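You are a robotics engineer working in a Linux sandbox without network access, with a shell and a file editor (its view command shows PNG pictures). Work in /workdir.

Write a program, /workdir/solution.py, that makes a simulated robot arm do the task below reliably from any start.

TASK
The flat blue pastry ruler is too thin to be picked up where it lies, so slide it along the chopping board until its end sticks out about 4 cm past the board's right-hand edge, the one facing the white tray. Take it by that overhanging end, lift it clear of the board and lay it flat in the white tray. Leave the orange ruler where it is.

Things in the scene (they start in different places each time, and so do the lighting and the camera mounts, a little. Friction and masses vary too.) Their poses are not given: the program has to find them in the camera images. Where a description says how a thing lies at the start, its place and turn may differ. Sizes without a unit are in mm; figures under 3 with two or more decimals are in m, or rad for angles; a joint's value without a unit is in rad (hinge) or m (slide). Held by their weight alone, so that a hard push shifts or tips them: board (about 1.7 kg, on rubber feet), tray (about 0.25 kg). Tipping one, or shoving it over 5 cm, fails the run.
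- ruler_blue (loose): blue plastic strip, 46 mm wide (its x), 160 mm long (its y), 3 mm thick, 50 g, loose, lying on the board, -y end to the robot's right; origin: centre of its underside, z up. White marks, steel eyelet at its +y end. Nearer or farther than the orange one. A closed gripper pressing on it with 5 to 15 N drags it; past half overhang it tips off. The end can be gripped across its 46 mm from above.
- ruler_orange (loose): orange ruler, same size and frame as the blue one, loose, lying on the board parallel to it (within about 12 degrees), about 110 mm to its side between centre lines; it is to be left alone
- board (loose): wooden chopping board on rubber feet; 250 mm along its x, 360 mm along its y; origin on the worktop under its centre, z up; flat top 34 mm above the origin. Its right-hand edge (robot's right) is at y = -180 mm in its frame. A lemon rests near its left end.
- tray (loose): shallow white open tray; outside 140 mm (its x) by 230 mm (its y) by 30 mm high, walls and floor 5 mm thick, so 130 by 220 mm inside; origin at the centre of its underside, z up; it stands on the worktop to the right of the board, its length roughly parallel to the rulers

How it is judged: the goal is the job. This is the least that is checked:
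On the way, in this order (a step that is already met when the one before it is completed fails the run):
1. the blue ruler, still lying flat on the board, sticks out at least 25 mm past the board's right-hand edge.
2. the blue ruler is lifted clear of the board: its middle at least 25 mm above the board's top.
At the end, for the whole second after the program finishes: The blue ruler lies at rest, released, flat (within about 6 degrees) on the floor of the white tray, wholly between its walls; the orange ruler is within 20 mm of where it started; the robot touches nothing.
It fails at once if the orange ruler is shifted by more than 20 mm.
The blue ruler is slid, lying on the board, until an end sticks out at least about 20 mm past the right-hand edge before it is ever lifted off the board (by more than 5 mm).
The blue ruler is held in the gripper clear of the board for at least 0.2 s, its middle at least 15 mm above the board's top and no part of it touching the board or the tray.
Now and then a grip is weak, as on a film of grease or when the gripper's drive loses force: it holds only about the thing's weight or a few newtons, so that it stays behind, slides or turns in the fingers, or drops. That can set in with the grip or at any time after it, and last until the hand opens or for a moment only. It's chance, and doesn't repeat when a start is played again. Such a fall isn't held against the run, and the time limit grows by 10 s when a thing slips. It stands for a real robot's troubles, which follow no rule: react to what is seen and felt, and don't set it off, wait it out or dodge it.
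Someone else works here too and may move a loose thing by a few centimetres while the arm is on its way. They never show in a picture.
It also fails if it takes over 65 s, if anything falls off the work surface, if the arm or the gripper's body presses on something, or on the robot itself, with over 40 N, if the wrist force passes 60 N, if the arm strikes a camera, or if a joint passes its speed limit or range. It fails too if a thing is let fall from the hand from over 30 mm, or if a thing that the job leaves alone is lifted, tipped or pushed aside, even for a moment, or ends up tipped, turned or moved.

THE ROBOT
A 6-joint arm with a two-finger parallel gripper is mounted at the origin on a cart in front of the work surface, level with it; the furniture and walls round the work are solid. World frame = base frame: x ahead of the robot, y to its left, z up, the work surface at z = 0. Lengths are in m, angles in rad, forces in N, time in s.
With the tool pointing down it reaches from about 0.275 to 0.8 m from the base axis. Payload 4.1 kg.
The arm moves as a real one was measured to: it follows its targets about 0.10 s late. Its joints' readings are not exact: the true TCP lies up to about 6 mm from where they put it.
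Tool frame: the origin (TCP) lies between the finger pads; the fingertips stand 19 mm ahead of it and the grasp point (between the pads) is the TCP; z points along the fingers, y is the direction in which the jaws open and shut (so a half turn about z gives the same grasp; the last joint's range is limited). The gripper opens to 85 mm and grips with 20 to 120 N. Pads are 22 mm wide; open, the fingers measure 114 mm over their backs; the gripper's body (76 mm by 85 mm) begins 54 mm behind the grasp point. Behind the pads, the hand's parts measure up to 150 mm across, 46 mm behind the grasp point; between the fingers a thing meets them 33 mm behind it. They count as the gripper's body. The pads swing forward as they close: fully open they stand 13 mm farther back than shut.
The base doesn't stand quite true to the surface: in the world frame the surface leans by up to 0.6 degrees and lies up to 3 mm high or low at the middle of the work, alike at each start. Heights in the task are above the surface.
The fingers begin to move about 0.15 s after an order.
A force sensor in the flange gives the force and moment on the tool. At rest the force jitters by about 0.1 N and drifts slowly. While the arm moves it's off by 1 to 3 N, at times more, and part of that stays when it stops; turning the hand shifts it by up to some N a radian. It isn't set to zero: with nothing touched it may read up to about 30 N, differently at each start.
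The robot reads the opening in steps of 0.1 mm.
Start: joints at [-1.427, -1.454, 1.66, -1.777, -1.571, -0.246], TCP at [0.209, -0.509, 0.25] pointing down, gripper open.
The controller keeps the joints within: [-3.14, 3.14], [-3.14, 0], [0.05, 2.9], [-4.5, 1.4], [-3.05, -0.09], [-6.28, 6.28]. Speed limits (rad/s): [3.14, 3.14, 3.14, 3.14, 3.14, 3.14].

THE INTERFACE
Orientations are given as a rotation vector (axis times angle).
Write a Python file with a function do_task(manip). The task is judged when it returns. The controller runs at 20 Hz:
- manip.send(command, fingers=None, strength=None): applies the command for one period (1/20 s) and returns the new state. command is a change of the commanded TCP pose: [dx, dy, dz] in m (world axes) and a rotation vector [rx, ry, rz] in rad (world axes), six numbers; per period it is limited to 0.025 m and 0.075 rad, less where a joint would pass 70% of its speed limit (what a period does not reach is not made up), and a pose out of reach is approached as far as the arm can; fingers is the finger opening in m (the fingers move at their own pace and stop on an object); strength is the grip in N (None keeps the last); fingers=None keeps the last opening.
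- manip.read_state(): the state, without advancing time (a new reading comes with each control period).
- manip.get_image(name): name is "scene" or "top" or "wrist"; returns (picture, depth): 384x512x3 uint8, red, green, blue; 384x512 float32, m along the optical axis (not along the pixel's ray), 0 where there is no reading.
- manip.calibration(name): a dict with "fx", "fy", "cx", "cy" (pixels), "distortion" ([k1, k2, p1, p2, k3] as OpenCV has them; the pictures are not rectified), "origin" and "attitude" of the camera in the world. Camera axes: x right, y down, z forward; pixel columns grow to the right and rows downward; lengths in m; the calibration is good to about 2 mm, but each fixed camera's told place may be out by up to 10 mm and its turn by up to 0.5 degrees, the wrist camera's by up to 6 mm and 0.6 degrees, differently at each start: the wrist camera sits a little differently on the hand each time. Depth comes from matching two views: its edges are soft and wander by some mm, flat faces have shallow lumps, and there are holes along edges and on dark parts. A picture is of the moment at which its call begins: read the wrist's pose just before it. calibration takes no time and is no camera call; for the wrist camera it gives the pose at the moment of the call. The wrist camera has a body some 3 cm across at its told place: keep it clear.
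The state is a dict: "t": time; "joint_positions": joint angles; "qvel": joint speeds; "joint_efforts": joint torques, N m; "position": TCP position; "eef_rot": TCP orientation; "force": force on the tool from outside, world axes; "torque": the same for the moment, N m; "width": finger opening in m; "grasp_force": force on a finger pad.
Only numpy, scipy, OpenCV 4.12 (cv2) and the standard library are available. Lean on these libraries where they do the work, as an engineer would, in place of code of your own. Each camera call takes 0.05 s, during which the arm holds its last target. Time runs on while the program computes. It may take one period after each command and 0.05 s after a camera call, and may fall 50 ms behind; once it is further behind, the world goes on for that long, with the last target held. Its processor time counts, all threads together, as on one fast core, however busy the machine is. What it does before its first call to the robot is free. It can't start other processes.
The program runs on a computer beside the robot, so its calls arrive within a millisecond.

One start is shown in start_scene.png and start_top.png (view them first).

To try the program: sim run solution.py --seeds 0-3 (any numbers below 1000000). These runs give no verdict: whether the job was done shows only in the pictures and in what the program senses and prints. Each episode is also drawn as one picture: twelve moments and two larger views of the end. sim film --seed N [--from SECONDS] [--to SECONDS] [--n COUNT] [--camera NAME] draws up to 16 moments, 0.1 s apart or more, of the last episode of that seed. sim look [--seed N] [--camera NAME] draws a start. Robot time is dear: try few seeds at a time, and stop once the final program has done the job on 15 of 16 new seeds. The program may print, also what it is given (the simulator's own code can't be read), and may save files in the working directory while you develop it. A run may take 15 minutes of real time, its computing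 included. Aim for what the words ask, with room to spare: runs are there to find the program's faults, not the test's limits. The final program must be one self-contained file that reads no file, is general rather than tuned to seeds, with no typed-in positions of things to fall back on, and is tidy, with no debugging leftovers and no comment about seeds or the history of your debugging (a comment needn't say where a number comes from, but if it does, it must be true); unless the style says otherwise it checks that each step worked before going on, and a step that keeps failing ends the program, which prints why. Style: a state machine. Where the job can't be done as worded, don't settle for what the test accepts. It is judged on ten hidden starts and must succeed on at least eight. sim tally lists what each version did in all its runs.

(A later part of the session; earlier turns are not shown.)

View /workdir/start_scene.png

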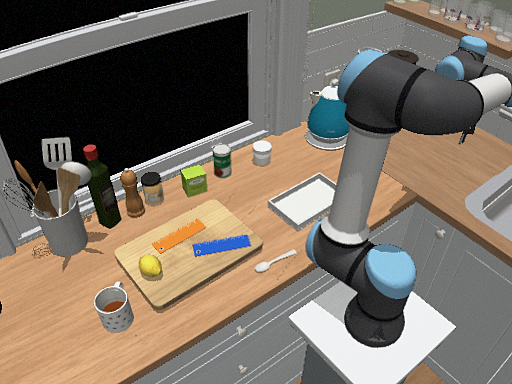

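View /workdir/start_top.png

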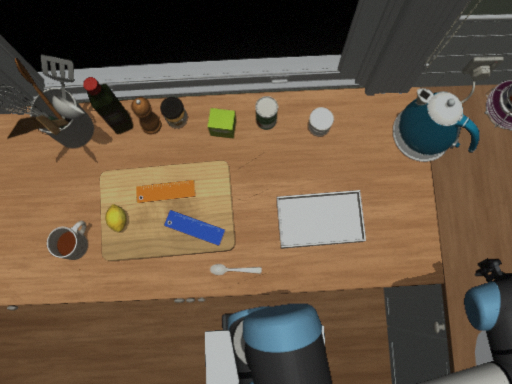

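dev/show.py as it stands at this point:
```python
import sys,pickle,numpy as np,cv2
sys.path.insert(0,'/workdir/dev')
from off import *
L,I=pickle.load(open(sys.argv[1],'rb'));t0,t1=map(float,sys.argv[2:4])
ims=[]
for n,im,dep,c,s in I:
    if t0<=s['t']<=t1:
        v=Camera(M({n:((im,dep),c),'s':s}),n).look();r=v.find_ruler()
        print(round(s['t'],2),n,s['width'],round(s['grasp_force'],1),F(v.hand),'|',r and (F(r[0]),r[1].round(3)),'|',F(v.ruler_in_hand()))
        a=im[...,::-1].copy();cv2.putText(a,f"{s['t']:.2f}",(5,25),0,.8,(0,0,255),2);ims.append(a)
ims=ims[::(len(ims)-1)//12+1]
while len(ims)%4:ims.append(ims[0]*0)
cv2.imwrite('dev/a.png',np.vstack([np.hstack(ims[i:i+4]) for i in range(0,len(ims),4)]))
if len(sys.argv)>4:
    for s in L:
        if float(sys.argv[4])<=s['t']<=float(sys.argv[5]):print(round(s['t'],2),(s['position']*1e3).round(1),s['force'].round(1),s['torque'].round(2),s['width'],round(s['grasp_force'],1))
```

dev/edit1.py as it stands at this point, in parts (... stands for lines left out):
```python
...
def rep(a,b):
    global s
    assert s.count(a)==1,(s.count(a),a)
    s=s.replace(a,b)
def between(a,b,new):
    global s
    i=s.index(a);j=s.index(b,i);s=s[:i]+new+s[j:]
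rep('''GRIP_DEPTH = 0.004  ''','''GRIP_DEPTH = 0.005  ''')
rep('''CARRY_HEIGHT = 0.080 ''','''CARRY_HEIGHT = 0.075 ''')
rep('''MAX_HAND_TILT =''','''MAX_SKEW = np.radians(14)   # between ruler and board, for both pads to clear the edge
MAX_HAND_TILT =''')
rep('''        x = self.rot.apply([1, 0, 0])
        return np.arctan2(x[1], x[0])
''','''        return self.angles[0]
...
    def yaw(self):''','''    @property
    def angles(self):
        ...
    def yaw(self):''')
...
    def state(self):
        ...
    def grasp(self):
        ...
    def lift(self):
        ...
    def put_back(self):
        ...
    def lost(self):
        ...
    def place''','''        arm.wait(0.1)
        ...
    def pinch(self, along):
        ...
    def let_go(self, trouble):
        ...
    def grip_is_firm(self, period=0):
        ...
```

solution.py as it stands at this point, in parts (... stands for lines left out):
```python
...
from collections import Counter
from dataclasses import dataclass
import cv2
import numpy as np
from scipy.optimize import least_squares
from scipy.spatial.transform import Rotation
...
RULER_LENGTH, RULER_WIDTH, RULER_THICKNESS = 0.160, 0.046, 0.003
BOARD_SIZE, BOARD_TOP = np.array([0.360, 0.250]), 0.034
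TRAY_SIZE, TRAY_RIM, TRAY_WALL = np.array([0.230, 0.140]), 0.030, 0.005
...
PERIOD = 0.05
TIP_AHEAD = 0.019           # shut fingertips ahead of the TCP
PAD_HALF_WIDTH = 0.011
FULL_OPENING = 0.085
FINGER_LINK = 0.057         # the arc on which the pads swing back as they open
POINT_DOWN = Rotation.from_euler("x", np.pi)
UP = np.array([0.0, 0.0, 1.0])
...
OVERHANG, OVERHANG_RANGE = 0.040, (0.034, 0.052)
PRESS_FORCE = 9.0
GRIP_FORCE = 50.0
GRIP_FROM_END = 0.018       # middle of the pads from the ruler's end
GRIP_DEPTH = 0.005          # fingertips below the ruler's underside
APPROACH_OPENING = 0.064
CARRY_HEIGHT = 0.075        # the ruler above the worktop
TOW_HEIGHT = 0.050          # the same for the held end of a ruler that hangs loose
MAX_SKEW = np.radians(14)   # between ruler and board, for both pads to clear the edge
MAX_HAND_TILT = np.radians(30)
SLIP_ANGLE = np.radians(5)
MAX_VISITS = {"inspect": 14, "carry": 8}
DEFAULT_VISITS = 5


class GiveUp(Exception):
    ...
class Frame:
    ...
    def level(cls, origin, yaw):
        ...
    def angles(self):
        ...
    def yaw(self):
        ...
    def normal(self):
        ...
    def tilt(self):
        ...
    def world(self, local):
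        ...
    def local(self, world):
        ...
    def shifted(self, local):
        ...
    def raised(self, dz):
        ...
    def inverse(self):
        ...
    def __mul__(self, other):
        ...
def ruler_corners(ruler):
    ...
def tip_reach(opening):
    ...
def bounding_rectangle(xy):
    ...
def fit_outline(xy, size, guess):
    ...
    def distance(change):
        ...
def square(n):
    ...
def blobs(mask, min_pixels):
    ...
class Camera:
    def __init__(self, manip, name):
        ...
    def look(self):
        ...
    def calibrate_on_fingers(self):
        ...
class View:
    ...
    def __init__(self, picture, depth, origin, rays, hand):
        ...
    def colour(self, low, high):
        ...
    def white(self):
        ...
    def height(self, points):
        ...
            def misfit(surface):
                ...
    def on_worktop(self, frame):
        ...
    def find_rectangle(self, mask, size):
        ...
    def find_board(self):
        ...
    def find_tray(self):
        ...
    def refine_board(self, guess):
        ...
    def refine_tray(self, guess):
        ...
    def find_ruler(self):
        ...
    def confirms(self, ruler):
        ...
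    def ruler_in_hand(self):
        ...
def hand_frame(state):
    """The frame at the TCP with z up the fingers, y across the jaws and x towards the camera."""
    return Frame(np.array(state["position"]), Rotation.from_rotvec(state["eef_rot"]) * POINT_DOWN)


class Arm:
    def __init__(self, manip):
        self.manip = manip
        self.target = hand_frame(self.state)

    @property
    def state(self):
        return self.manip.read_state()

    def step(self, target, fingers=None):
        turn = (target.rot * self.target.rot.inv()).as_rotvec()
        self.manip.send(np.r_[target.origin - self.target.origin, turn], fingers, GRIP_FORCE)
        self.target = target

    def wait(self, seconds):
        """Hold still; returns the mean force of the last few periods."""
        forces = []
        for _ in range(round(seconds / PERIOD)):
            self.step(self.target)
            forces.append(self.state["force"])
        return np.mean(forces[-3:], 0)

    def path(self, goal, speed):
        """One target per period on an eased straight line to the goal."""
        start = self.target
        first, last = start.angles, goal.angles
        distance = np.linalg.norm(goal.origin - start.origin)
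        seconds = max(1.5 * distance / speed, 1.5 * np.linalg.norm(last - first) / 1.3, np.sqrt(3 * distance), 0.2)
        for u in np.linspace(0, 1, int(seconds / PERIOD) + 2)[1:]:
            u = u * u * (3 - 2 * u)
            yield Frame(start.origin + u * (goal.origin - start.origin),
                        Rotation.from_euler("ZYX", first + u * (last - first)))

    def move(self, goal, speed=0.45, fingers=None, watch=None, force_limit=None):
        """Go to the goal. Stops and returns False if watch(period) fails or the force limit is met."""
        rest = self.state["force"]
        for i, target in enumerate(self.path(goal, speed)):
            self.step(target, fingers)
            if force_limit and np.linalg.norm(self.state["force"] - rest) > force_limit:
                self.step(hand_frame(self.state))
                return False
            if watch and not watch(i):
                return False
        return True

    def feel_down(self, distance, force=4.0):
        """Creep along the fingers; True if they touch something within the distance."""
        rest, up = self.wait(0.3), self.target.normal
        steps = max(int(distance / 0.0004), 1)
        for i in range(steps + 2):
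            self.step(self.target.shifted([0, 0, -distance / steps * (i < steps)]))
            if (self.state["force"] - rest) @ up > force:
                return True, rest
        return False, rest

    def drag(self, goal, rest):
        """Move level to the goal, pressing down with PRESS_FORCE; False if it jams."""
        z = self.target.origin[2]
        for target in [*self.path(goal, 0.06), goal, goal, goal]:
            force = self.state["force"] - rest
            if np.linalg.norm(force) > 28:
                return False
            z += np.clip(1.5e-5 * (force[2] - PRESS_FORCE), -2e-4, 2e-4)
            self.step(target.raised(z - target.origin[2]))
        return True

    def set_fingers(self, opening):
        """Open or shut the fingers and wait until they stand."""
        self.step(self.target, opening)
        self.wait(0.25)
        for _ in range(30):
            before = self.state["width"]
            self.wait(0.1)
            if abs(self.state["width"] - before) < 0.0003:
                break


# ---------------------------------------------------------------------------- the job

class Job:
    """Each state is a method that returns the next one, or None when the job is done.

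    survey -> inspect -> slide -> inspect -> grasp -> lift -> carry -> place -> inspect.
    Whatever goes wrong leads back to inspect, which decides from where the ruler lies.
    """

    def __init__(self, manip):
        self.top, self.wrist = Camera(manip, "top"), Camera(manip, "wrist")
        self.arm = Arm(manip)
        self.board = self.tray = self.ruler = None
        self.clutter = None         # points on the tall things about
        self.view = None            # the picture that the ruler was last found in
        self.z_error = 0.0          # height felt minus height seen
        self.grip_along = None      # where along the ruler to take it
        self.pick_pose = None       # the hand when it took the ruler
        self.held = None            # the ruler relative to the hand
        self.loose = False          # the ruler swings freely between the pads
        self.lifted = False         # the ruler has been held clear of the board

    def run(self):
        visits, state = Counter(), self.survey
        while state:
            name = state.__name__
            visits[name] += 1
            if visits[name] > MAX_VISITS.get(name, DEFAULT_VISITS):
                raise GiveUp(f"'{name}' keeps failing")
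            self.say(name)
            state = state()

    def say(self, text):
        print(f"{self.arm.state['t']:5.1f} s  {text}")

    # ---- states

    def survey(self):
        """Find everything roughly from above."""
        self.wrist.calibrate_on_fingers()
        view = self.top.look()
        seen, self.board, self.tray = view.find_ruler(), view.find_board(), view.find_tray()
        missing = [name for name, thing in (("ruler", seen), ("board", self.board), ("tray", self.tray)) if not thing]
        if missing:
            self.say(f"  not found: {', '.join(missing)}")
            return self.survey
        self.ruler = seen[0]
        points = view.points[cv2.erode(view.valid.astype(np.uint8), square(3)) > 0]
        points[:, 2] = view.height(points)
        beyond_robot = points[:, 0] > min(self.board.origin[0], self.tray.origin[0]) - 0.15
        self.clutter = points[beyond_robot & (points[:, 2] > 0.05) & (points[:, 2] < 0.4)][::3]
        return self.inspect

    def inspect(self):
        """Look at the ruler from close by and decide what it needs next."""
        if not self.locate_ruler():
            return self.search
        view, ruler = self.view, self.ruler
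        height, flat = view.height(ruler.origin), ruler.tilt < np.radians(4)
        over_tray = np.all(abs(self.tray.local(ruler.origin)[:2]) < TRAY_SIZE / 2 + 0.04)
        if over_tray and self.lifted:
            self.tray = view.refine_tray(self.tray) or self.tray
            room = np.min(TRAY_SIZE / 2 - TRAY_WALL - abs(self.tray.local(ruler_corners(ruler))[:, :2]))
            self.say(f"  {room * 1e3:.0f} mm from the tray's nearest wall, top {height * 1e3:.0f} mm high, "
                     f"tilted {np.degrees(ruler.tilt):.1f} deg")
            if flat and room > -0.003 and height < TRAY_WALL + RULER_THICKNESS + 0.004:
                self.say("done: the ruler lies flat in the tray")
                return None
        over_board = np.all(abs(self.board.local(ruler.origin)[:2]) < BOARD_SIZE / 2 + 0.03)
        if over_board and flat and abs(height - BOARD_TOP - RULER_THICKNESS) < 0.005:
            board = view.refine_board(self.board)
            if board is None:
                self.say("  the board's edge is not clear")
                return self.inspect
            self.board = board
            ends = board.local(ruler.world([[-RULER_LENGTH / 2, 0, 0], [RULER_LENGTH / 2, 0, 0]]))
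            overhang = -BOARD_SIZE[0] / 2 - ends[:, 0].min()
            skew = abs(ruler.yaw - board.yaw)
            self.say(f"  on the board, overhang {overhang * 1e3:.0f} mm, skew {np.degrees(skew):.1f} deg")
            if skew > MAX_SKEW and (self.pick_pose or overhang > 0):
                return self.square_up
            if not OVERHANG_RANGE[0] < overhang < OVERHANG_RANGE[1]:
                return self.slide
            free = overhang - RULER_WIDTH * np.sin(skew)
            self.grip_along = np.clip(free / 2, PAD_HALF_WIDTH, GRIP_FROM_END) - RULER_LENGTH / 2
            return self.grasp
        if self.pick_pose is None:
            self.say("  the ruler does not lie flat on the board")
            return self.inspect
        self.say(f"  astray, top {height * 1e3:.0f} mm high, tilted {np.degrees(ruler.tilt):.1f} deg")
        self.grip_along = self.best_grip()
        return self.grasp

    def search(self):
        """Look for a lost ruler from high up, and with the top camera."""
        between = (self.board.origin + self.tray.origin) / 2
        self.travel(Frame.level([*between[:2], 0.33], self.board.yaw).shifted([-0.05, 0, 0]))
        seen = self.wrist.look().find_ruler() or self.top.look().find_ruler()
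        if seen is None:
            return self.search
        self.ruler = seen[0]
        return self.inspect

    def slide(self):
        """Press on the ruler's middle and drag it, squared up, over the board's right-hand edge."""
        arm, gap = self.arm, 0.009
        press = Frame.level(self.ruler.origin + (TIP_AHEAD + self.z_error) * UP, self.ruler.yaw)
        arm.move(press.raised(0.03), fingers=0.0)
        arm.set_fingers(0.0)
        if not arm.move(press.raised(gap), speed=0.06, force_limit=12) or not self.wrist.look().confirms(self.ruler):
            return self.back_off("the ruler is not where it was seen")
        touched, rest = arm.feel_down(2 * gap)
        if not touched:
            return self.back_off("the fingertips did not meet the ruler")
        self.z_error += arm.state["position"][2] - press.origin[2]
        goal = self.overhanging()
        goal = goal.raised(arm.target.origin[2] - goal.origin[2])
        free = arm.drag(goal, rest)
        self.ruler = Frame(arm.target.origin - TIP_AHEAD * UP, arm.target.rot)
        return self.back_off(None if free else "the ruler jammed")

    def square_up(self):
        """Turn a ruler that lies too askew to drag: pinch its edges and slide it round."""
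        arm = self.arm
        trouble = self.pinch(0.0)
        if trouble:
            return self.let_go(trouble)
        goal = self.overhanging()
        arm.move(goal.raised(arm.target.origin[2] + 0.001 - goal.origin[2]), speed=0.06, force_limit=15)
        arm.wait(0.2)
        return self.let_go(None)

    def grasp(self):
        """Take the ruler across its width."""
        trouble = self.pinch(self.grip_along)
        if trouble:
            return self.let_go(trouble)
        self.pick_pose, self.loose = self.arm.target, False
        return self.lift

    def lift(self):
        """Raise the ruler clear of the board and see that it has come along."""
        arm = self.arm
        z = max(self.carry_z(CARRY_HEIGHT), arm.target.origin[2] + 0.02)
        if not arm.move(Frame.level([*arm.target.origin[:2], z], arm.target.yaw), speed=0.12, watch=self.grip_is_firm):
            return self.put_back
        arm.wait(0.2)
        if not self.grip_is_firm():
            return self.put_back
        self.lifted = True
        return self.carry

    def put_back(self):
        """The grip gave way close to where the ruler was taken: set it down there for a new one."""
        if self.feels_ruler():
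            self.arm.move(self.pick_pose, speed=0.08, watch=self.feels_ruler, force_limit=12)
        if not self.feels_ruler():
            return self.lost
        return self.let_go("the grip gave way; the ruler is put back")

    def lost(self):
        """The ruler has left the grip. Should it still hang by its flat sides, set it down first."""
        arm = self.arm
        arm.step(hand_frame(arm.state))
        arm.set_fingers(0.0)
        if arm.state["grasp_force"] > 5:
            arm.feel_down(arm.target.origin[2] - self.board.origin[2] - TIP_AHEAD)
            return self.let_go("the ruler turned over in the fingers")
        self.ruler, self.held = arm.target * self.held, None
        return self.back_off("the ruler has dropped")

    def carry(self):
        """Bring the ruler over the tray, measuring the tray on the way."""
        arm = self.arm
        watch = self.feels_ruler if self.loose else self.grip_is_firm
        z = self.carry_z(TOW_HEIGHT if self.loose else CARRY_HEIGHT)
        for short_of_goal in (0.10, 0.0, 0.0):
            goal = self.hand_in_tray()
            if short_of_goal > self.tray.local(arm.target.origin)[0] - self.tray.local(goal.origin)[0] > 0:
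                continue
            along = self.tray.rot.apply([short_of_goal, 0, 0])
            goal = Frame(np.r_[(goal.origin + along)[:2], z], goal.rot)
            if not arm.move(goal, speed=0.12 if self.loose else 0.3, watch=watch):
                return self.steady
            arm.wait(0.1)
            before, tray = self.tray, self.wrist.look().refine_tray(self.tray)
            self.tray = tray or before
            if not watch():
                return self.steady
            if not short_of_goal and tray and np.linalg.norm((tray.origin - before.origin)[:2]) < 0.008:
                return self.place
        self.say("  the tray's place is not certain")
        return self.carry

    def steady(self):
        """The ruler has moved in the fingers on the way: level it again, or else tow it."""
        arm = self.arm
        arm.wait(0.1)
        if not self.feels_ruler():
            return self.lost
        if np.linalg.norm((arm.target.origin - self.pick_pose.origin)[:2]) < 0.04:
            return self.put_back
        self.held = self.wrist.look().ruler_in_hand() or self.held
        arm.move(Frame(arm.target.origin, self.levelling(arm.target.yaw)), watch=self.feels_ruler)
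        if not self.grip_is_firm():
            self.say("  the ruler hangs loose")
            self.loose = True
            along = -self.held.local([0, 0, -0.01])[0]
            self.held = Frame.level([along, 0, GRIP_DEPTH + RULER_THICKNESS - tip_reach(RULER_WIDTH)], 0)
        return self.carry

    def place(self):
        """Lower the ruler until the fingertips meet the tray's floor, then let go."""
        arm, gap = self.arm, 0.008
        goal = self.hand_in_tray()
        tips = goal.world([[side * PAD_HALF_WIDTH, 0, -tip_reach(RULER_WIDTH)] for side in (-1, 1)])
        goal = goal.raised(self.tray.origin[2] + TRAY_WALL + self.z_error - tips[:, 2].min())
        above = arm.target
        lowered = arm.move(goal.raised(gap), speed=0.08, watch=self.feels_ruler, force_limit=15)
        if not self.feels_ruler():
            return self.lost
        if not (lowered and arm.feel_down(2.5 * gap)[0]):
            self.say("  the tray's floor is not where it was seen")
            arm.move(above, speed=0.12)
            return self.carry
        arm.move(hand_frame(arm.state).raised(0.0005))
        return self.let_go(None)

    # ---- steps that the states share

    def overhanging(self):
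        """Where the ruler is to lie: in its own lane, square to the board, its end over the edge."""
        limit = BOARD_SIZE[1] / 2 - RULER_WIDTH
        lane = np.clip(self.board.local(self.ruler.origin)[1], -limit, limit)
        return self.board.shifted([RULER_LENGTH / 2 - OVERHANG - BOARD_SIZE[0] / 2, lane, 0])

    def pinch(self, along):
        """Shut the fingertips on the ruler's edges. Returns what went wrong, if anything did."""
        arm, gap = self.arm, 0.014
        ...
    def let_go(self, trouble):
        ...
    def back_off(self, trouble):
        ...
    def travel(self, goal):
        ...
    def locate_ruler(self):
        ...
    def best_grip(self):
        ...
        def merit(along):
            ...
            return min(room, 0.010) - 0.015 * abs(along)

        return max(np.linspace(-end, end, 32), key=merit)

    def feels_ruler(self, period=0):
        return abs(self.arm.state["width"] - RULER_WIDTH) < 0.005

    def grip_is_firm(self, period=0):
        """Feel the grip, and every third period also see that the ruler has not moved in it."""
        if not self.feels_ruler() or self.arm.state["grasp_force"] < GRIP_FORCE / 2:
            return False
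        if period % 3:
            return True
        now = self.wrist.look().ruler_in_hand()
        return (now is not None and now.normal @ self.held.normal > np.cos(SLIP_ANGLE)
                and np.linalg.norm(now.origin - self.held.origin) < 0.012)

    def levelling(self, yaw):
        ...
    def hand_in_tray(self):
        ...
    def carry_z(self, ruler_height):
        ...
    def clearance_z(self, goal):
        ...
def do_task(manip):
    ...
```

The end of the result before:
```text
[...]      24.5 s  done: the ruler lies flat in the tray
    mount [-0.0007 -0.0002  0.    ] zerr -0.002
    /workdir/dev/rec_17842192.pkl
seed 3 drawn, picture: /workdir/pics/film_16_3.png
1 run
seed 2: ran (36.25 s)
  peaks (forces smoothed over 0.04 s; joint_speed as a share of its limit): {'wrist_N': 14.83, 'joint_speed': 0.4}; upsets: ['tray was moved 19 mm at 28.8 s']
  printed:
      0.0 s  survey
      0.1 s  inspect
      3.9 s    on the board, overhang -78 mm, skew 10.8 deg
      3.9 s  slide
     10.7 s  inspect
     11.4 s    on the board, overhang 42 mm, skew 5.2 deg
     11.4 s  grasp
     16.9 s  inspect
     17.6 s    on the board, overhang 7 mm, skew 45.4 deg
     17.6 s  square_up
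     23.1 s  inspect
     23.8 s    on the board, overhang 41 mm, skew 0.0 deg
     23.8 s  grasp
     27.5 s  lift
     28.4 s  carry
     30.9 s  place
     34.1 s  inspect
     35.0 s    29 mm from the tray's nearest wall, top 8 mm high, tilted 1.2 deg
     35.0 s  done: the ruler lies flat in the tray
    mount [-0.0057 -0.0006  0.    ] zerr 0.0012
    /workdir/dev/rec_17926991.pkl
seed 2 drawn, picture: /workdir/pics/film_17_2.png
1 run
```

```bash
cd /workdir; python3 dev/show.py dev/rec_17842192.pkl 17.4 25 17.6 18.4| cut -c1-190; mk(){ (cat solution.py dev/tail.py dev/inj.py; echo "FRAC,WID,HOLD=$2") > dev/$1.py; }
mk i1 .33,.052,6; sim run dev/i1.py --seeds 5
```

```text
17.55 wrist 0.043758 50.9 ([602.8, -142.2, 100.8], 89.3, 0.0) | (([603.6, -89.5, 91.8], 89.1, 1.8), array([0.138, 0.046])) | ([63.9, -0.3, -9.3], -0.3, 1.8)
17.75 wrist 0.043758 50.9 ([578.4, -176.8, 100.8], 87.3, 0.0) | (([581.4, -124.1, 91.9], 86.9, 1.9), array([0.137, 0.045])) | ([64.0, -0.6, -9.3], -0.4, 1.9)
18.0 wrist 0.045864 4.2 ([549.1, -218.3, 100.8], 84.8, 0.0) | (([553.8, -163.7, 87.9], 85.0, 6.2), array([0.142, 0.046])) | ([64.0, 0.2, -13.8], 0.2, 6.1)
19.65 wrist 0.045864 4.3 ([496.5, -292.5, 58.9], 80.5, 0.0) | (([505.4, -237.6, 43.3], 80.8, 8.7), array([0.146, 0.046])) | ([62.7, 0.3, -16.7], 0.2, 8.8)
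20.8 wrist 0.045864 4.2 ([462.4, -362.1, 58.8], 80.1, 0.0) | (([472.7, -303.2, 34.0], 80.2, 16.4), array([0.157, 0.046])) | ([61.0, 0.0, -25.2], 0.1, 16.4)
24.45 wrist 0.084942 0.0 ([465.6, -334.7, 160.1], 79.9, 0.0) | (([470.5, -299.2, 12.6], 79.8, 1.4), array([0.156, 0.044])) | None
17.65 [ 591.1 -158.8  100.8] [ 2.9 -0.8 -1. ] [ 0.13 -0.16 -0.01] 0.043758 50.9
17.7 [ 585.7 -166.5  100.8] [4.4 0.5 0.2] [ 0.14 -0.19 -0.01] 0.043758 50.9
17.75 [ 578.4 -176.8  100.8] [ 3.  -1.5 -0.3] [ 0.03 -0.09 -0.03] 0.043758 50.9
17.85 [ 565.7 -194.8  100.8] [ 1.3  1.3 -0.4] [ 0.12 -0.15 -0.02] 0.043758 50.9
17.9 [ 560.1 -202.7  100.8] [ 1.2 -0.9 -0.9] [ 0.13 -0.17 -0.02] 0.045746999999999996 6.0
17.95 [ 553.3 -212.3  100.8] [-1.  -4.6 -0.8] [-0.48  0.23 -0.01] 0.045864 4.3
18.0 [ 549.1 -218.3  100.8] [ 0.7 -3.8 -0.5] [-0.35  0.18 -0.02] 0.045864 4.2
18.1 [ 547.  -221.   100.8] [ 1.  -1.7 -0.5] [-0.06 -0.   -0.02] 0.045864 4.2
18.15 [ 546.9 -221.   100.8] [ 2.3 -1.8 -0.1] [-0.   -0.04 -0.02] 0.045864 4.2
18.2 [ 546.9 -220.8  100.7] [ 2.2 -1.8 -0.4] [-0.04 -0.04 -0.03] 0.045864 4.2
18.25 [ 546.9 -220.8  100.7] [ 2.1 -1.6 -0.7] [-0.13 -0.02 -0.01] 0.045864 4.2
18.3 [ 546.9 -221.   100.7] [ 2.3 -1.3 -0.7] [-0.26 -0.01 -0.03] 0.045864 4.2
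18.35 [ 546.9 -221.4  100.8] [ 1.9 -2.1 -0.2] [-0.31 -0.02 -0.02] 0.045864 4.2
18.4 [ 546.7 -221.7  100.6] [ 1.6 -2.4 -0.6] [-0.27 -0.03 -0.02] 0.045864 4.2
seed 5: ran (29.0 s)
  peaks (forces smoothed over 0.04 s; joint_speed as a share of its limit): {'wrist_N': 19.16, 'joint_speed': 0.32}
  printed:
      0.0 s  survey
      0.1 s  inspect
      3.2 s    on the board, overhang -26 mm, skew 11.0 deg
      3.2 s  slide
      8.1 s  inspect
      8.8 s    on the board, overhang 39 mm, skew 5.5 deg
      8.8 s  grasp
     12.5 s  lift
     13.4 s  carry
    INJECT at tray-x 0.169 pick 0.296
     14.8 s  steady
     14.9 s  lost
     15.6 s    the ruler has dropped
     15.9 s  inspect
     16.6 s    astray, top 20 mm high, tilted 13.4 deg
     16.6 s  grasp
     20.4 s  lift
     21.6 s  carry
     23.5 s  place
     26.9 s  inspect
     27.7 s    29 mm from the tray's nearest wall, top 8 mm high, tilted 1.3 deg
     27.7 s  done: the ruler lies flat in the tray
    mount [ 0.0026 -0.0011  0.    ] zerr 0.0044
    /workdir/dev/rec_18006306.pkl
seed 5 drawn, picture: /workdir/pics/film_18_5.png
1 run
```

```bash
cd /workdir; cat > dev/edit2.py <<'E'
exec(open('dev/edit1.py').read().split("rep('''GRIP_DEPTH")[0])
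rep("arm, gap = self.arm, 0.009","arm, gap = self.arm, 0.011")
between('''    def carry(self):''','''    # ---- steps that''','''    def carry(self):
        """Bring the ruler over the tray, measuring the tray on the way."""
        arm, squeezing = self.arm, self.squeezes()

        def unchanged(period=0):
            if self.loose:
                return self.feels_ruler() and self.squeezes() == squeezing
            return self.grip_is_firm(period)

        z = self.carry_z(TOW_HEIGHT if self.loose else CARRY_HEIGHT)
        stops = [lambda: Frame(self.tray.world([TRAY_VIEWPOINT, 0, 0]), self.hand_in_tray().rot), self.hand_in_tray]
        if self.loose and self.tray.local(arm.target.origin)[0] < TRAY_VIEWPOINT:
            del stops[0]    # a trailing ruler must not be pushed backwards
        for stop in stops:
            goal = stop()
            if not arm.move(goal.raised(z - goal.origin[2]), speed=0.12 if self.loose else 0.3, watch=unchanged):
                return self.steady
            arm.wait(0.1)
            self.tray = self.wrist.look().refine_tray(self.tray) or self.tray
            if not unchanged():
                return self.steady
        return self.place

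    def steady(self):
        """The grip has changed on the way: level the ruler again, or tow it if it hangs loose."""
        arm = self.arm
        arm.wait(0.1)
        if not self.feels_ruler():
            return self.lost
        if np.linalg.norm((arm.target.origin - self.pick_pose.origin)[:2]) < 0.04:
            return self.put_back
        self.held = self.wrist.look().ruler_in_hand() or self.held
        if self.squeezes():
            arm.move(Frame(arm.target.origin, self.levelling(arm.target.yaw)), watch=self.feels_ruler)
            arm.wait(0.1)
        self.loose = not self.grip_is_firm()
        if self.loose:
            self.say("  the ruler hangs loose")
            along = -self.held.local([0, 0, -0.01])[0]
            self.held = Frame.level([along, 0, GRIP_DEPTH + RULER_THICKNESS - tip_reach(RULER_WIDTH)], 0)
        return self.carry

    def place(self):
        """Lower the ruler until the fingertips meet the tray's floor, then let go."""
        arm, gap, above = self.arm, 0.008, self.arm.target
        goal = self.hand_in_tray()
        tips = goal.world([[side * PAD_HALF_WIDTH, 0, -tip_reach(RULER_WIDTH)] for side in (-1, 1)])
        goal = goal.raised(self.tray.origin[2] + TRAY_WALL + self.z_error - tips[:, 2].min())
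        lowered = arm.move(goal.raised(TRAY_RIM + 0.008), speed=0.15, watch=self.feels_ruler, force_limit=15)
        before = self.tray
        self.tray = self.wrist.look().refine_tray(before) or before
        lowered = (lowered and np.linalg.norm((self.tray.origin - before.origin)[:2]) < 0.010
                   and arm.move(goal.raised(gap), speed=0.05, watch=self.feels_ruler, force_limit=12))
        if not self.feels_ruler():
            return self.lost
        if not (lowered and arm.feel_down(2.5 * gap)[0]):
            self.say("  the tray is not where it was seen")
            arm.move(above, speed=0.12)
            return self.carry
        arm.move(hand_frame(arm.state).raised(0.0005))
        return self.let_go(None)

''')
rep('''    def grip_is_firm(self''','''    def squeezes(self):
        return self.arm.state["grasp_force"] > GRIP_FORCE / 2

    def grip_is_firm(self''')
rep('''if not self.feels_ruler() or self.arm.state["grasp_force"] < GRIP_FORCE / 2:''','''if not (self.feels_ruler() and self.squeezes()):''')
rep('''MAX_SKEW =''','''TRAY_VIEWPOINT = 0.040      # along the tray from its middle: there the camera sees three walls
MAX_SKEW =''')
open('solution.py','w').write(s)
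E
python3 dev/edit2.py
mk(){ (cat solution.py dev/tail.py dev/inj.py; echo "FRAC,WID,HOLD=$2") > dev/$1.py; }
mk i1 .37,.052,6; mk i2 .22,.04597,9; cat dev/inj2.py >> dev/i2.py
cat >> dev/i1.py <<'E'
_l=Job.locate_ruler;_c=[0]
def loc(self):
    _c[0]+=1
    return False if _c[0]==4 else _l(self)
Job.locate_ruler=loc
E
sim run dev/i1.py --seeds 5;  sim run dev/i2.py --seeds 3
```

```text
seed 5: ran (36.55 s)
  peaks (forces smoothed over 0.04 s; joint_speed as a share of its limit): {'wrist_N': 19.51, 'joint_speed': 0.32}
  printed:
      0.0 s  survey
      0.1 s  inspect
      3.2 s    on the board, overhang -26 mm, skew 11.0 deg
      3.2 s  slide
      8.2 s  inspect
      8.9 s    on the board, overhang 39 mm, skew 5.5 deg
      8.9 s  grasp
     12.7 s  lift
     12.8 s  put_back
     13.4 s    the grip gave way; the ruler is put back
     13.8 s  inspect
     14.7 s    on the board, overhang 39 mm, skew 5.9 deg
     14.7 s  grasp
     18.4 s  lift
     19.3 s  carry
    INJECT at tray-x 0.158 pick 0.296
     20.6 s  steady
     20.8 s  lost
     21.4 s    the ruler has dropped
     21.8 s  inspect
     21.8 s  search
     22.9 s  inspect
     23.9 s    astray, top 20 mm high, tilted 13.3 deg
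     23.9 s  grasp
     27.7 s  lift
     28.9 s  carry
     30.8 s  place
     34.4 s  inspect
     35.2 s    29 mm from the tray's nearest wall, top 8 mm high, tilted 1.3 deg
     35.2 s  done: the ruler lies flat in the tray
    mount [ 0.0026 -0.0011  0.    ] zerr 0.0044
    /workdir/dev/rec_18174006.pkl
seed 5 drawn, picture: /workdir/pics/film_19_5.png
1 run
seed 3: ran (32.5 s)
  peaks (forces smoothed over 0.04 s; joint_speed as a share of its limit): {'wrist_N': 13.34, 'joint_speed': 0.27}; upsets: ['tray was moved 25 mm at 1.2 s']
  printed:
      0.0 s  survey
      0.1 s  inspect
      3.7 s    on the board, overhang -94 mm, skew 6.7 deg
      3.7 s  slide
     11.2 s  inspect
     12.2 s    on the board, overhang 37 mm, skew 0.9 deg
     12.2 s  grasp
     15.8 s  lift
     17.1 s  carry
    INJECT 17.8
     18.0 s  steady
     18.1 s    the ruler hangs loose
     18.1 s  carry
     18.5 s  steady
     18.6 s  lost
     19.1 s    the ruler has dropped
     19.4 s  inspect
     20.0 s    astray, top 24 mm high, tilted 16.2 deg
     20.0 s  grasp
     23.8 s  lift
     24.9 s  carry
     26.7 s  place
     30.4 s  inspect
     31.2 s    29 mm from the tray's nearest wall, top 8 mm high, tilted 1.4 deg
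     31.2 s  done: the ruler lies flat in the tray
    mount [-0.0007 -0.0002  0.    ] zerr -0.002
    /workdir/dev/rec_18238223.pkl
seed 3 drawn, picture: /workdir/pics/film_20_3.png
1 run
```

```bash
cd /workdir; mk(){ (cat solution.py dev/tail.py dev/inj.py; echo "FRAC,WID,HOLD=$2") > dev/$1.py; }
mk i2 .22,.04584,11; cat dev/inj2.py >> dev/i2.py
(cat solution.py dev/tail.py; cat <<'E'
_g=Job.carry;_k=[0]
def carry(self):
    if _k[0]==0:
        _k[0]=1;a=self.arm;p=self.tray.world([.145,0,0]);a.move(Frame.level([p[0],p[1],a.target.origin[2]],a.target.yaw+.2));a.move(a.target.raised(-.035));a.set_fingers(.055)
        return self.lost
    return _g(self)
Job.carry=carry
E
) > dev/i3.py
sim run dev/i3.py --seeds 5;  sim run dev/i2.py --seeds 3
python3 - <<'E'
import pickle,numpy as np
L,I=pickle.load(open('dev/rec_18174006.pkl','rb'));f0=L[0]['force']
for s in L:
    if np.linalg.norm(s['force']-f0)>13:print(round(s['t'],2),(s['force']-f0).round(1))
E
```

```text
seed 5: ran (29.85 s)
  peaks (forces smoothed over 0.04 s; joint_speed as a share of its limit): {'wrist_N': 19.51, 'joint_speed': 0.32}
  printed:
      0.0 s  survey
      0.1 s  inspect
      3.2 s    on the board, overhang -26 mm, skew 11.0 deg
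      3.2 s  slide
      8.2 s  inspect
      8.9 s    on the board, overhang 39 mm, skew 5.5 deg
      8.9 s  grasp
     12.7 s  lift
     13.6 s  carry
     15.2 s  lost
     15.9 s    the ruler has dropped
     16.4 s  inspect
     17.1 s    astray, top 3 mm high, tilted 1.4 deg
     17.1 s  grasp
     20.7 s  lift
     22.1 s  carry
     24.1 s  place
     27.7 s  inspect
     28.6 s    29 mm from the tray's nearest wall, top 8 mm high, tilted 1.3 deg
     28.6 s  done: the ruler lies flat in the tray
    mount [ 0.0026 -0.0011  0.    ] zerr 0.0044
    /workdir/dev/rec_18299726.pkl
seed 5 drawn, picture: /workdir/pics/film_21_5.png
1 run
seed 3: ran (27.35 s)
  peaks (forces smoothed over 0.04 s; joint_speed as a share of its limit): {'wrist_N': 13.34, 'joint_speed': 0.3}; upsets: ['tray was moved 25 mm at 1.2 s']
  printed:
      0.0 s  survey
      0.1 s  inspect
      3.7 s    on the board, overhang -94 mm, skew 6.7 deg
      3.7 s  slide
     11.2 s  inspect
     12.2 s    on the board, overhang 37 mm, skew 0.9 deg
     12.2 s  grasp
     15.8 s  lift
     17.1 s  carry
    INJECT 17.8
     18.0 s  steady
     18.1 s    the ruler hangs loose
     18.1 s  carry
     18.6 s  steady
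     19.6 s  carry
     21.4 s  place
     25.1 s  inspect
     26.1 s    30 mm from the tray's nearest wall, top 8 mm high, tilted 1.4 deg
     26.1 s  done: the ruler lies flat in the tray
    mount [-0.0007 -0.0002  0.    ] zerr -0.002
    /workdir/dev/rec_18363639.pkl
seed 3 drawn, picture: /workdir/pics/film_22_3.png
1 run
6.1 [-7.1 -7.8 17.8]
6.15 [-7.9 -7.3 19.5]
6.2 [-6.5 -3.6 15.5]
```

```bash
cd /workdir; sed -i 's/def feel_down(self, distance, force=4.0)/def feel_down(self, distance, force=3.0)/; s/steps = max(int(distance \/ 0.0004), 1)/steps = max(int(distance \/ 0.0003), 1)/' solution.py; sed -n '/^class Job/,$p' solution.py; sim run solution.py --seeds 100-107
```

```text
class Job:
    """Each state is a method that returns the next one, or None when the job is done.

    survey -> inspect -> slide -> inspect -> grasp -> lift -> carry -> place -> inspect.
    Whatever goes wrong leads back to inspect, which decides from where the ruler lies.
    """

    def __init__(self, manip):
        self.top, self.wrist = Camera(manip, "top"), Camera(manip, "wrist")
        self.arm = Arm(manip)
        self.board = self.tray = self.ruler = None
        self.clutter = None         # points on the tall things about
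        self.view = None            # the picture that the ruler was last found in
        self.z_error = 0.0          # height felt minus height seen
        self.grip_along = None      # where along the ruler to take it
        self.pick_pose = None       # the hand when it took the ruler
        self.held = None            # the ruler relative to the hand
        self.loose = False          # the ruler swings freely between the pads
        self.lifted = False         # the ruler has been held clear of the board

    def run(self):
        visits, state = Counter(), self.survey
        while state:
            name = state.__name__
            visits[name] += 1
            if visits[name] > MAX_VISITS.get(name, DEFAULT_VISITS):
                raise GiveUp(f"'{name}' keeps failing")
            self.say(name)
            state = state()

    def say(self, text):
        print(f"{self.arm.state['t']:5.1f} s  {text}")

    # ---- states

    def survey(self):
        """Find everything roughly from above."""
        self.wrist.calibrate_on_fingers()
        view = self.top.look()
        seen, self.board, self.tray = view.find_ruler(), view.find_board(), view.find_tray()
        missing = [name for name, thing in (("ruler", seen), ("board", self.board), ("tray", self.tray)) if not thing]
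        if missing:
            self.say(f"  not found: {', '.join(missing)}")
            return self.survey
        self.ruler = seen[0]
        points = view.points[cv2.erode(view.valid.astype(np.uint8), square(3)) > 0]
        points[:, 2] = view.height(points)
        beyond_robot = points[:, 0] > min(self.board.origin[0], self.tray.origin[0]) - 0.15
        self.clutter = points[beyond_robot & (points[:, 2] > 0.05) & (points[:, 2] < 0.4)][::3]
        return self.inspect

    def inspect(self):
        """Look at the ruler from close by and decide what it needs next."""
        if not self.locate_ruler():
            return self.search
        view, ruler = self.view, self.ruler
        height, flat = view.height(ruler.origin), ruler.tilt < np.radians(4)
        over_tray = np.all(abs(self.tray.local(ruler.origin)[:2]) < TRAY_SIZE / 2 + 0.04)
        if over_tray and self.lifted:
            self.tray = view.refine_tray(self.tray) or self.tray
            room = np.min(TRAY_SIZE / 2 - TRAY_WALL - abs(self.tray.local(ruler_corners(ruler))[:, :2]))
            self.say(f"  {room * 1e3:.0f} mm from the tray's nearest wall, top {height * 1e3:.0f} mm high, "
                     f"tilted {np.degrees(ruler.tilt):.1f} deg")
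            if flat and room > -0.003 and height < TRAY_WALL + RULER_THICKNESS + 0.004:
                self.say("done: the ruler lies flat in the tray")
                return None
        over_board = np.all(abs(self.board.local(ruler.origin)[:2]) < BOARD_SIZE / 2 + 0.03)
        if over_board and flat and abs(height - BOARD_TOP - RULER_THICKNESS) < 0.005:
            board = view.refine_board(self.board)
            if board is None:
                self.say("  the board's edge is not clear")
                return self.inspect
            self.board = board
            ends = board.local(ruler.world([[-RULER_LENGTH / 2, 0, 0], [RULER_LENGTH / 2, 0, 0]]))
            overhang = -BOARD_SIZE[0] / 2 - ends[:, 0].min()
            skew = abs(ruler.yaw - board.yaw)
            self.say(f"  on the board, overhang {overhang * 1e3:.0f} mm, skew {np.degrees(skew):.1f} deg")
            if skew > MAX_SKEW and (self.pick_pose or overhang > 0):
                return self.square_up
            if not OVERHANG_RANGE[0] < overhang < OVERHANG_RANGE[1]:
                return self.slide
            free = overhang - RULER_WIDTH * np.sin(skew)
            self.grip_along = np.clip(free / 2, PAD_HALF_WIDTH, GRIP_FROM_END) - RULER_LENGTH / 2
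            return self.grasp
        if self.pick_pose is None:
            self.say("  the ruler does not lie flat on the board")
            return self.inspect
        self.say(f"  astray, top {height * 1e3:.0f} mm high, tilted {np.degrees(ruler.tilt):.1f} deg")
        self.grip_along = self.best_grip()
        return self.grasp

    def search(self):
        """Look for a lost ruler from high up, and with the top camera."""
        between = (self.board.origin + self.tray.origin) / 2
        self.travel(Frame.level([*between[:2], 0.33], self.board.yaw).shifted([-0.05, 0, 0]))
        seen = self.wrist.look().find_ruler() or self.top.look().find_ruler()
        if seen is None:
            return self.search
        self.ruler = seen[0]
        return self.inspect

    def slide(self):
        """Press on the ruler's middle and drag it, squared up, over the board's right-hand edge."""
        arm, gap = self.arm, 0.011
        press = Frame.level(self.ruler.origin + (TIP_AHEAD + self.z_error) * UP, self.ruler.yaw)
        arm.move(press.raised(0.03), fingers=0.0)
        arm.set_fingers(0.0)
        if not arm.move(press.raised(gap), speed=0.06, force_limit=12) or not self.wrist.look().confirms(self.ruler):
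            return self.back_off("the ruler is not where it was seen")
        touched, rest = arm.feel_down(2 * gap)
        if not touched:
            return self.back_off("the fingertips did not meet the ruler")
        self.z_error += arm.state["position"][2] - press.origin[2]
        goal = self.overhanging()
        goal = goal.raised(arm.target.origin[2] - goal.origin[2])
        free = arm.drag(goal, rest)
        self.ruler = Frame(arm.target.origin - TIP_AHEAD * UP, arm.target.rot)
        return self.back_off(None if free else "the ruler jammed")

    def square_up(self):
        """Turn a ruler that lies too askew to drag: pinch its edges and slide it round."""
        arm = self.arm
        trouble = self.pinch(0.0)
        if trouble:
            return self.let_go(trouble)
        goal = self.overhanging()
        arm.move(goal.raised(arm.target.origin[2] + 0.001 - goal.origin[2]), speed=0.06, force_limit=15)
        arm.wait(0.2)
        return self.let_go(None)

    def grasp(self):
        """Take the ruler across its width."""
        trouble = self.pinch(self.grip_along)
        if trouble:
            return self.let_go(trouble)
        self.pick_pose, self.loose = self.arm.target, False
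        return self.lift

    def lift(self):
        """Raise the ruler clear of the board and see that it has come along."""
        arm = self.arm
        z = max(self.carry_z(CARRY_HEIGHT), arm.target.origin[2] + 0.02)
        if not arm.move(Frame.level([*arm.target.origin[:2], z], arm.target.yaw), speed=0.12, watch=self.grip_is_firm):
            return self.put_back
        arm.wait(0.2)
        if not self.grip_is_firm():
            return self.put_back
        self.lifted = True
        return self.carry

    def put_back(self):
        """The grip gave way close to where the ruler was taken: set it down there for a new one."""
        if self.feels_ruler():
            self.arm.move(self.pick_pose, speed=0.08, watch=self.feels_ruler, force_limit=12)
        if not self.feels_ruler():
            return self.lost
        return self.let_go("the grip gave way; the ruler is put back")

    def lost(self):
        """The ruler has left the grip. Should it still hang by its flat sides, set it down first."""
        arm = self.arm
        arm.step(hand_frame(arm.state))
        arm.set_fingers(0.0)
        if arm.state["grasp_force"] > 5:
            arm.feel_down(arm.target.origin[2] - self.board.origin[2] - TIP_AHEAD)
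            return self.let_go("the ruler turned over in the fingers")
        self.ruler, self.held = arm.target * self.held, None
        return self.back_off("the ruler has dropped")

    def carry(self):
        """Bring the ruler over the tray, measuring the tray on the way."""
        arm, squeezing = self.arm, self.squeezes()

        def unchanged(period=0):
            if self.loose:
                return self.feels_ruler() and self.squeezes() == squeezing
            return self.grip_is_firm(period)

        z = self.carry_z(TOW_HEIGHT if self.loose else CARRY_HEIGHT)
        stops = [lambda: Frame(self.tray.world([TRAY_VIEWPOINT, 0, 0]), self.hand_in_tray().rot), self.hand_in_tray]
        if self.loose and self.tray.local(arm.target.origin)[0] < TRAY_VIEWPOINT:
            del stops[0]    # a trailing ruler must not be pushed backwards
        for stop in stops:
            goal = stop()
            if not arm.move(goal.raised(z - goal.origin[2]), speed=0.12 if self.loose else 0.3, watch=unchanged):
                return self.steady
            arm.wait(0.1)
            self.tray = self.wrist.look().refine_tray(self.tray) or self.tray
            if not unchanged():
                return self.steady
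        return self.place

    def steady(self):
        """The grip has changed on the way: level the ruler again, or tow it if it hangs loose."""
        arm = self.arm
        arm.wait(0.1)
        if not self.feels_ruler():
            return self.lost
        if np.linalg.norm((arm.target.origin - self.pick_pose.origin)[:2]) < 0.04:
            return self.put_back
        self.held = self.wrist.look().ruler_in_hand() or self.held
        if self.squeezes():
            arm.move(Frame(arm.target.origin, self.levelling(arm.target.yaw)), watch=self.feels_ruler)
            arm.wait(0.1)
        self.loose = not self.grip_is_firm()
        if self.loose:
            self.say("  the ruler hangs loose")
            along = -self.held.local([0, 0, -0.01])[0]
            self.held = Frame.level([along, 0, GRIP_DEPTH + RULER_THICKNESS - tip_reach(RULER_WIDTH)], 0)
        return self.carry

    def place(self):
        """Lower the ruler until the fingertips meet the tray's floor, then let go."""
        arm, gap, above = self.arm, 0.008, self.arm.target
        goal = self.hand_in_tray()
        tips = goal.world([[side * PAD_HALF_WIDTH, 0, -tip_reach(RULER_WIDTH)] for side in (-1, 1)])
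        goal = goal.raised(self.tray.origin[2] + TRAY_WALL + self.z_error - tips[:, 2].min())
        lowered = arm.move(goal.raised(TRAY_RIM + 0.008), speed=0.15, watch=self.feels_ruler, force_limit=15)
        before = self.tray
        self.tray = self.wrist.look().refine_tray(before) or before
        lowered = (lowered and np.linalg.norm((self.tray.origin - before.origin)[:2]) < 0.010
                   and arm.move(goal.raised(gap), speed=0.05, watch=self.feels_ruler, force_limit=12))
        if not self.feels_ruler():
            return self.lost
        if not (lowered and arm.feel_down(2.5 * gap)[0]):
            self.say("  the tray is not where it was seen")
            arm.move(above, speed=0.12)
            return self.carry
        arm.move(hand_frame(arm.state).raised(0.0005))
        return self.let_go(None)

    # ---- steps that the states share

    def overhanging(self):
        """Where the ruler is to lie: in its own lane, square to the board, its end over the edge."""
        limit = BOARD_SIZE[1] / 2 - RULER_WIDTH
        lane = np.clip(self.board.local(self.ruler.origin)[1], -limit, limit)
        return self.board.shifted([RULER_LENGTH / 2 - OVERHANG - BOARD_SIZE[0] / 2, lane, 0])

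    def pinch(self, along):
        """Shut the fingertips on the ruler's edges. Returns what went wrong, if anything did."""
        arm, gap = self.arm, 0.014
        above = tip_reach(RULER_WIDTH) - RULER_THICKNESS - GRIP_DEPTH
        rot = self.ruler.rot if self.ruler.tilt > np.radians(4) else Rotation.from_euler("z", self.ruler.yaw)
        grip = Frame(self.ruler.world([along, 0, 0]), rot).shifted([0, 0, above]).raised(self.z_error)
        arm.move(grip.shifted([0, 0, 0.04]), fingers=APPROACH_OPENING)
        if not arm.move(grip.shifted([0, 0, gap]), speed=0.08, force_limit=12):
            return "something is in the fingers' way"
        if not self.wrist.look().confirms(self.ruler):
            return "the ruler is not where it was seen"
        # With the fingers nearly at the ruler's width, the pads swing forward only a little more.
        arm.step(arm.target, RULER_WIDTH + 0.010)
        if arm.feel_down(gap)[0]:
            swing = tip_reach(RULER_WIDTH - 0.002) - tip_reach(arm.state["width"])
            arm.move(hand_frame(arm.state).shifted([0, 0, swing + 0.0002]))
        arm.set_fingers(0.0)
        self.held = self.wrist.look().ruler_in_hand() if self.feels_ruler() else None
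        return None if self.held else "the fingers missed the ruler"

    def let_go(self, trouble):
        if self.held:
            self.ruler = self.arm.target * self.held
        self.held = None
        self.arm.set_fingers(RULER_WIDTH + 0.014)
        return self.back_off(trouble)

    def back_off(self, trouble):
        if trouble:
            self.say(f"  {trouble}")
        self.arm.move(self.arm.target.raised(0.035), speed=0.15)
        return self.inspect

    def travel(self, goal):
        """Move the empty hand, opening it, over whatever stands in the way."""
        arm = self.arm
        z = self.clearance_z(goal)
        if arm.target.origin[2] < z:
            arm.move(arm.target.raised(z - arm.target.origin[2]))
        arm.move(goal.raised(max(z - goal.origin[2], 0)), fingers=FULL_OPENING)
        arm.wait(0.2)

    def locate_ruler(self):
        """Aim the wrist camera at the ruler, from higher up if need be, until all of it is in view."""
        for z in (0.21 if self.view is None else 0.16, 0.22, 0.27):
            yaw = self.ruler.yaw
            self.travel(Frame.level([*self.ruler.origin[:2], z], yaw).shifted([-0.04, 0, 0]))
            view = self.wrist.look()
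            seen = view.find_ruler()
            if seen:
                self.ruler, self.view = seen[0], view
                if abs(seen[1][0] - RULER_LENGTH) < 0.007:
                    return True
        return False

    def best_grip(self):
        """The place along a fallen ruler with the most room for the fingertips beside it."""
        points = self.ruler.local(self.view.points[::2, ::2][self.view.valid[::2, ::2]])
        beside = points[(abs(abs(points[:, 1]) - 0.038) < 0.009) & (points[:, 2] < 0.07)]
        end = RULER_LENGTH / 2 - GRIP_FROM_END

        def merit(along):
            under = beside[abs(beside[:, 0] - along) < PAD_HALF_WIDTH + 0.007, 2]
            room = -np.percentile(under, 98) if len(under) > 20 else 0.0
            return min(room, 0.010) - 0.015 * abs(along)

        return max(np.linspace(-end, end, 32), key=merit)

    def feels_ruler(self, period=0):
        return abs(self.arm.state["width"] - RULER_WIDTH) < 0.005

    def squeezes(self):
        return self.arm.state["grasp_force"] > GRIP_FORCE / 2

    def grip_is_firm(self, period=0):
        """Feel the grip, and every third period also see that the ruler has not moved in it."""
        if not (self.feels_ruler() and self.squeezes()):
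            return False
        if period % 3:
            return True
        now = self.wrist.look().ruler_in_hand()
        return (now is not None and now.normal @ self.held.normal > np.cos(SLIP_ANGLE)
                and np.linalg.norm(now.origin - self.held.origin) < 0.012)

    def levelling(self, yaw):
        """The hand's orientation that holds the ruler level, as far as the hand may tilt."""
        pitch = np.clip(self.held.angles[1], -MAX_HAND_TILT, MAX_HAND_TILT)
        return Rotation.from_euler("ZY", [yaw, -pitch if abs(pitch) > np.radians(2) else 0])

    def hand_in_tray(self):
        """The hand's pose that puts the held ruler in the middle of the tray."""
        rot = self.levelling(self.tray.yaw)
        return Frame(self.tray.origin - rot.apply(self.held.origin * [1, 0, 1]), rot)

    def carry_z(self, ruler_height):
        z = self.board.origin[2] + self.z_error + ruler_height + 0.012
        return max(z, self.clearance_z(self.hand_in_tray()))

    def clearance_z(self, goal):
        """The lowest TCP height that clears the clutter on the straight way to the goal."""
        margin = 0.02
        # Parts of the hand: middle along x, half length, half width, underside above the TCP.
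        opening = RULER_WIDTH if self.held else FULL_OPENING
        parts = [(0, 0.015, opening / 2 + 0.015, -TIP_AHEAD), (0, 0.04, 0.075, 0.025)]
        if self.held:
            parts.append((self.held.origin[0], RULER_LENGTH / 2, RULER_WIDTH / 2, -TIP_AHEAD))
        start, z = self.arm.target, 0.0
        for u in np.linspace(0, 1, 12):
            hand = Frame.level(start.origin + u * (goal.origin - start.origin), start.yaw + u * (goal.yaw - start.yaw))
            x, y, _ = hand.local(self.clutter).T
            for middle, half_length, half_width, underside in parts:
                under = (abs(x - middle) < half_length + margin) & (abs(y) < half_width + margin)
                if under.any():
                    z = max(z, self.clutter[under, 2].max() + margin - underside)
        return z


def do_task(manip):
    try:
        Job(manip).run()
    except GiveUp as reason:
        print(f"giving up: {reason}")
seed 100: ran (28.05 s, 0.05 s of it while the program computed)
  peaks (forces smoothed over 0.04 s; joint_speed as a share of its limit): {'wrist_N': 13.48, 'joint_speed': 0.31}
  printed:
      0.1 s  survey
      0.1 s  inspect
      3.7 s    on the board, overhang -170 mm, skew 13.3 deg
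      3.7 s  slide
     13.4 s  inspect
     14.2 s    on the board, overhang 42 mm, skew 0.1 deg
     14.2 s  grasp
     18.4 s  lift
     19.4 s  carry
     22.2 s  place
     25.9 s  inspect
     26.8 s    29 mm from the tray's nearest wall, top 8 mm high, tilted 1.4 deg
     26.8 s  done: the ruler lies flat in the tray
seed 101: ran (27.2 s)
  peaks (forces smoothed over 0.04 s; joint_speed as a share of its limit): {'wrist_N': 14.16, 'joint_speed': 0.36}
  printed:
      0.0 s  survey
      0.1 s  inspect
      4.3 s    on the board, overhang -68 mm, skew 1.2 deg
      4.3 s  slide
     12.4 s  inspect
     13.2 s    on the board, overhang 45 mm, skew 0.1 deg
     13.2 s  grasp
     17.4 s  lift
     18.3 s  carry
     21.6 s  place
     25.1 s  inspect
     25.9 s    29 mm from the tray's nearest wall, top 8 mm high, tilted 1.4 deg
     25.9 s  done: the ruler lies flat in the tray
seed 102: ran (26.35 s, 0.05 s of it while the program computed)
  peaks (forces smoothed over 0.04 s; joint_speed as a share of its limit): {'wrist_N': 12.66, 'joint_speed': 0.35}; upsets: ['tray was moved 26 mm at 18.0 s']
  printed:
      0.1 s  survey
      0.1 s  inspect
      4.1 s    on the board, overhang -75 mm, skew 7.1 deg
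      4.1 s  slide
     10.8 s  inspect
     11.6 s    on the board, overhang 43 mm, skew 1.6 deg
     11.6 s  grasp
     15.8 s  lift
     16.8 s  carry
     20.4 s  place
     24.2 s  inspect
     25.1 s    29 mm from the tray's nearest wall, top 8 mm high, tilted 1.1 deg
     25.1 s  done: the ruler lies flat in the tray
seed 103: ran (27.7 s)
  peaks (forces smoothed over 0.04 s; joint_speed as a share of its limit): {'wrist_N': 13.67, 'joint_speed': 0.35}; upsets: ['tray was moved 18 mm at 19.4 s']
  printed:
      0.0 s  survey
      0.1 s  inspect
      3.8 s    on the board, overhang -151 mm, skew 5.4 deg
      3.8 s  slide
     12.8 s  inspect
     13.6 s    on the board, overhang 43 mm, skew 0.1 deg
     13.6 s  grasp
     17.9 s  lift
     18.8 s  carry
     21.9 s  place
     25.6 s  inspect
     26.4 s    29 mm from the tray's nearest wall, top 8 mm high, tilted 1.5 deg
     26.4 s  done: the ruler lies flat in the tray
seed 104: ran (25.0 s)
  peaks (forces smoothed over 0.04 s; joint_speed as a share of its limit): {'wrist_N': 14.9, 'joint_speed': 0.26}
  printed:
      0.0 s  survey
      0.1 s  inspect
      3.5 s    on the board, overhang -63 mm, skew 2.8 deg
      3.5 s  slide
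     10.7 s  inspect
     11.4 s    on the board, overhang 38 mm, skew 0.4 deg
     11.4 s  grasp
     15.7 s  lift
     16.6 s  carry
     19.1 s  place
     22.9 s  inspect
     23.7 s    30 mm from the tray's nearest wall, top 8 mm high, tilted 1.2 deg
     23.7 s  done: the ruler lies flat in the tray
seed 105: ran (24.0 s)
  peaks (forces smoothed over 0.04 s; joint_speed as a share of its limit): {'wrist_N': 14.1, 'joint_speed': 0.27}; upsets: ['tray was moved 29 mm at 11.2 s']
  printed:
      0.0 s  survey
      0.1 s  inspect
      3.6 s    on the board, overhang -42 mm, skew 1.9 deg
      3.6 s  slide
      9.9 s  inspect
     10.7 s    on the board, overhang 37 mm, skew 0.2 deg
     10.7 s  grasp
     14.9 s  lift
     15.9 s  carry
     18.1 s  place
     21.9 s  inspect
     22.7 s    30 mm from the tray's nearest wall, top 8 mm high, tilted 1.2 deg
     22.7 s  done: the ruler lies flat in the tray
seed 106: ran (51.45 s)
  peaks (forces smoothed over 0.04 s; joint_speed as a share of its limit): {'wrist_N': 14.28, 'joint_speed': 0.31}
  printed:
      0.0 s  survey
      0.1 s  inspect
      3.1 s    on the board, overhang -88 mm, skew 18.8 deg
      3.1 s  slide
     10.8 s  inspect
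     12.9 s    on the board, overhang 37 mm, skew 5.7 deg
     12.9 s  grasp
     17.4 s  lift
     17.6 s  put_back
     18.2 s    the grip gave way; the ruler is put back
     18.6 s  inspect
     20.8 s    on the board, overhang 36 mm, skew 6.0 deg
     20.8 s  grasp
     25.3 s  lift
     25.6 s  put_back
     25.6 s  lost
     26.1 s    the ruler has dropped
     26.5 s  inspect
     28.6 s    on the board, overhang 38 mm, skew 8.0 deg
     28.6 s  grasp
     33.1 s  lift
     33.1 s  put_back
     33.8 s    the grip gave way; the ruler is put back
     34.2 s  inspect
     36.4 s    on the board, overhang 38 mm, skew 8.2 deg
     36.4 s  grasp
     40.9 s  lift
     41.8 s  carry
     44.2 s  place
     48.0 s  inspect
     50.1 s    28 mm from the tray's nearest wall, top 8 mm high, tilted 1.2 deg
     50.1 s  done: the ruler lies flat in the tray
seed 107: ran (25.55 s)
  peaks (forces smoothed over 0.04 s; joint_speed as a share of its limit): {'wrist_N': 14.72, 'joint_speed': 0.37}
  printed:
      0.0 s  survey
      0.1 s  inspect
      4.2 s    on the board, overhang -61 mm, skew 4.8 deg
      4.2 s  slide
     11.1 s  inspect
     11.8 s    on the board, overhang 39 mm, skew 0.3 deg
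     11.8 s  grasp
     16.1 s  lift
     17.0 s  carry
     19.6 s  place
     23.4 s  inspect
     24.2 s    30 mm from the tray's nearest wall, top 8 mm high, tilted 0.9 deg
     24.2 s  done: the ruler lies flat in the tray
seed 100 drawn, picture: /workdir/pics/film_30_100.png
seed 101 drawn, picture: /workdir/pics/film_30_101.png
seed 102 drawn, picture: /workdir/pics/film_30_102.png
seed 103 drawn, picture: /workdir/pics/film_30_103.png
seed 104 drawn, picture: /workdir/pics/film_30_104.png
seed 105 drawn, picture: /workdir/pics/film_30_105.png
seed 106 drawn, picture: /workdir/pics/film_30_106.png
seed 107 drawn, picture: /workdir/pics/film_30_107.png
8 run
```

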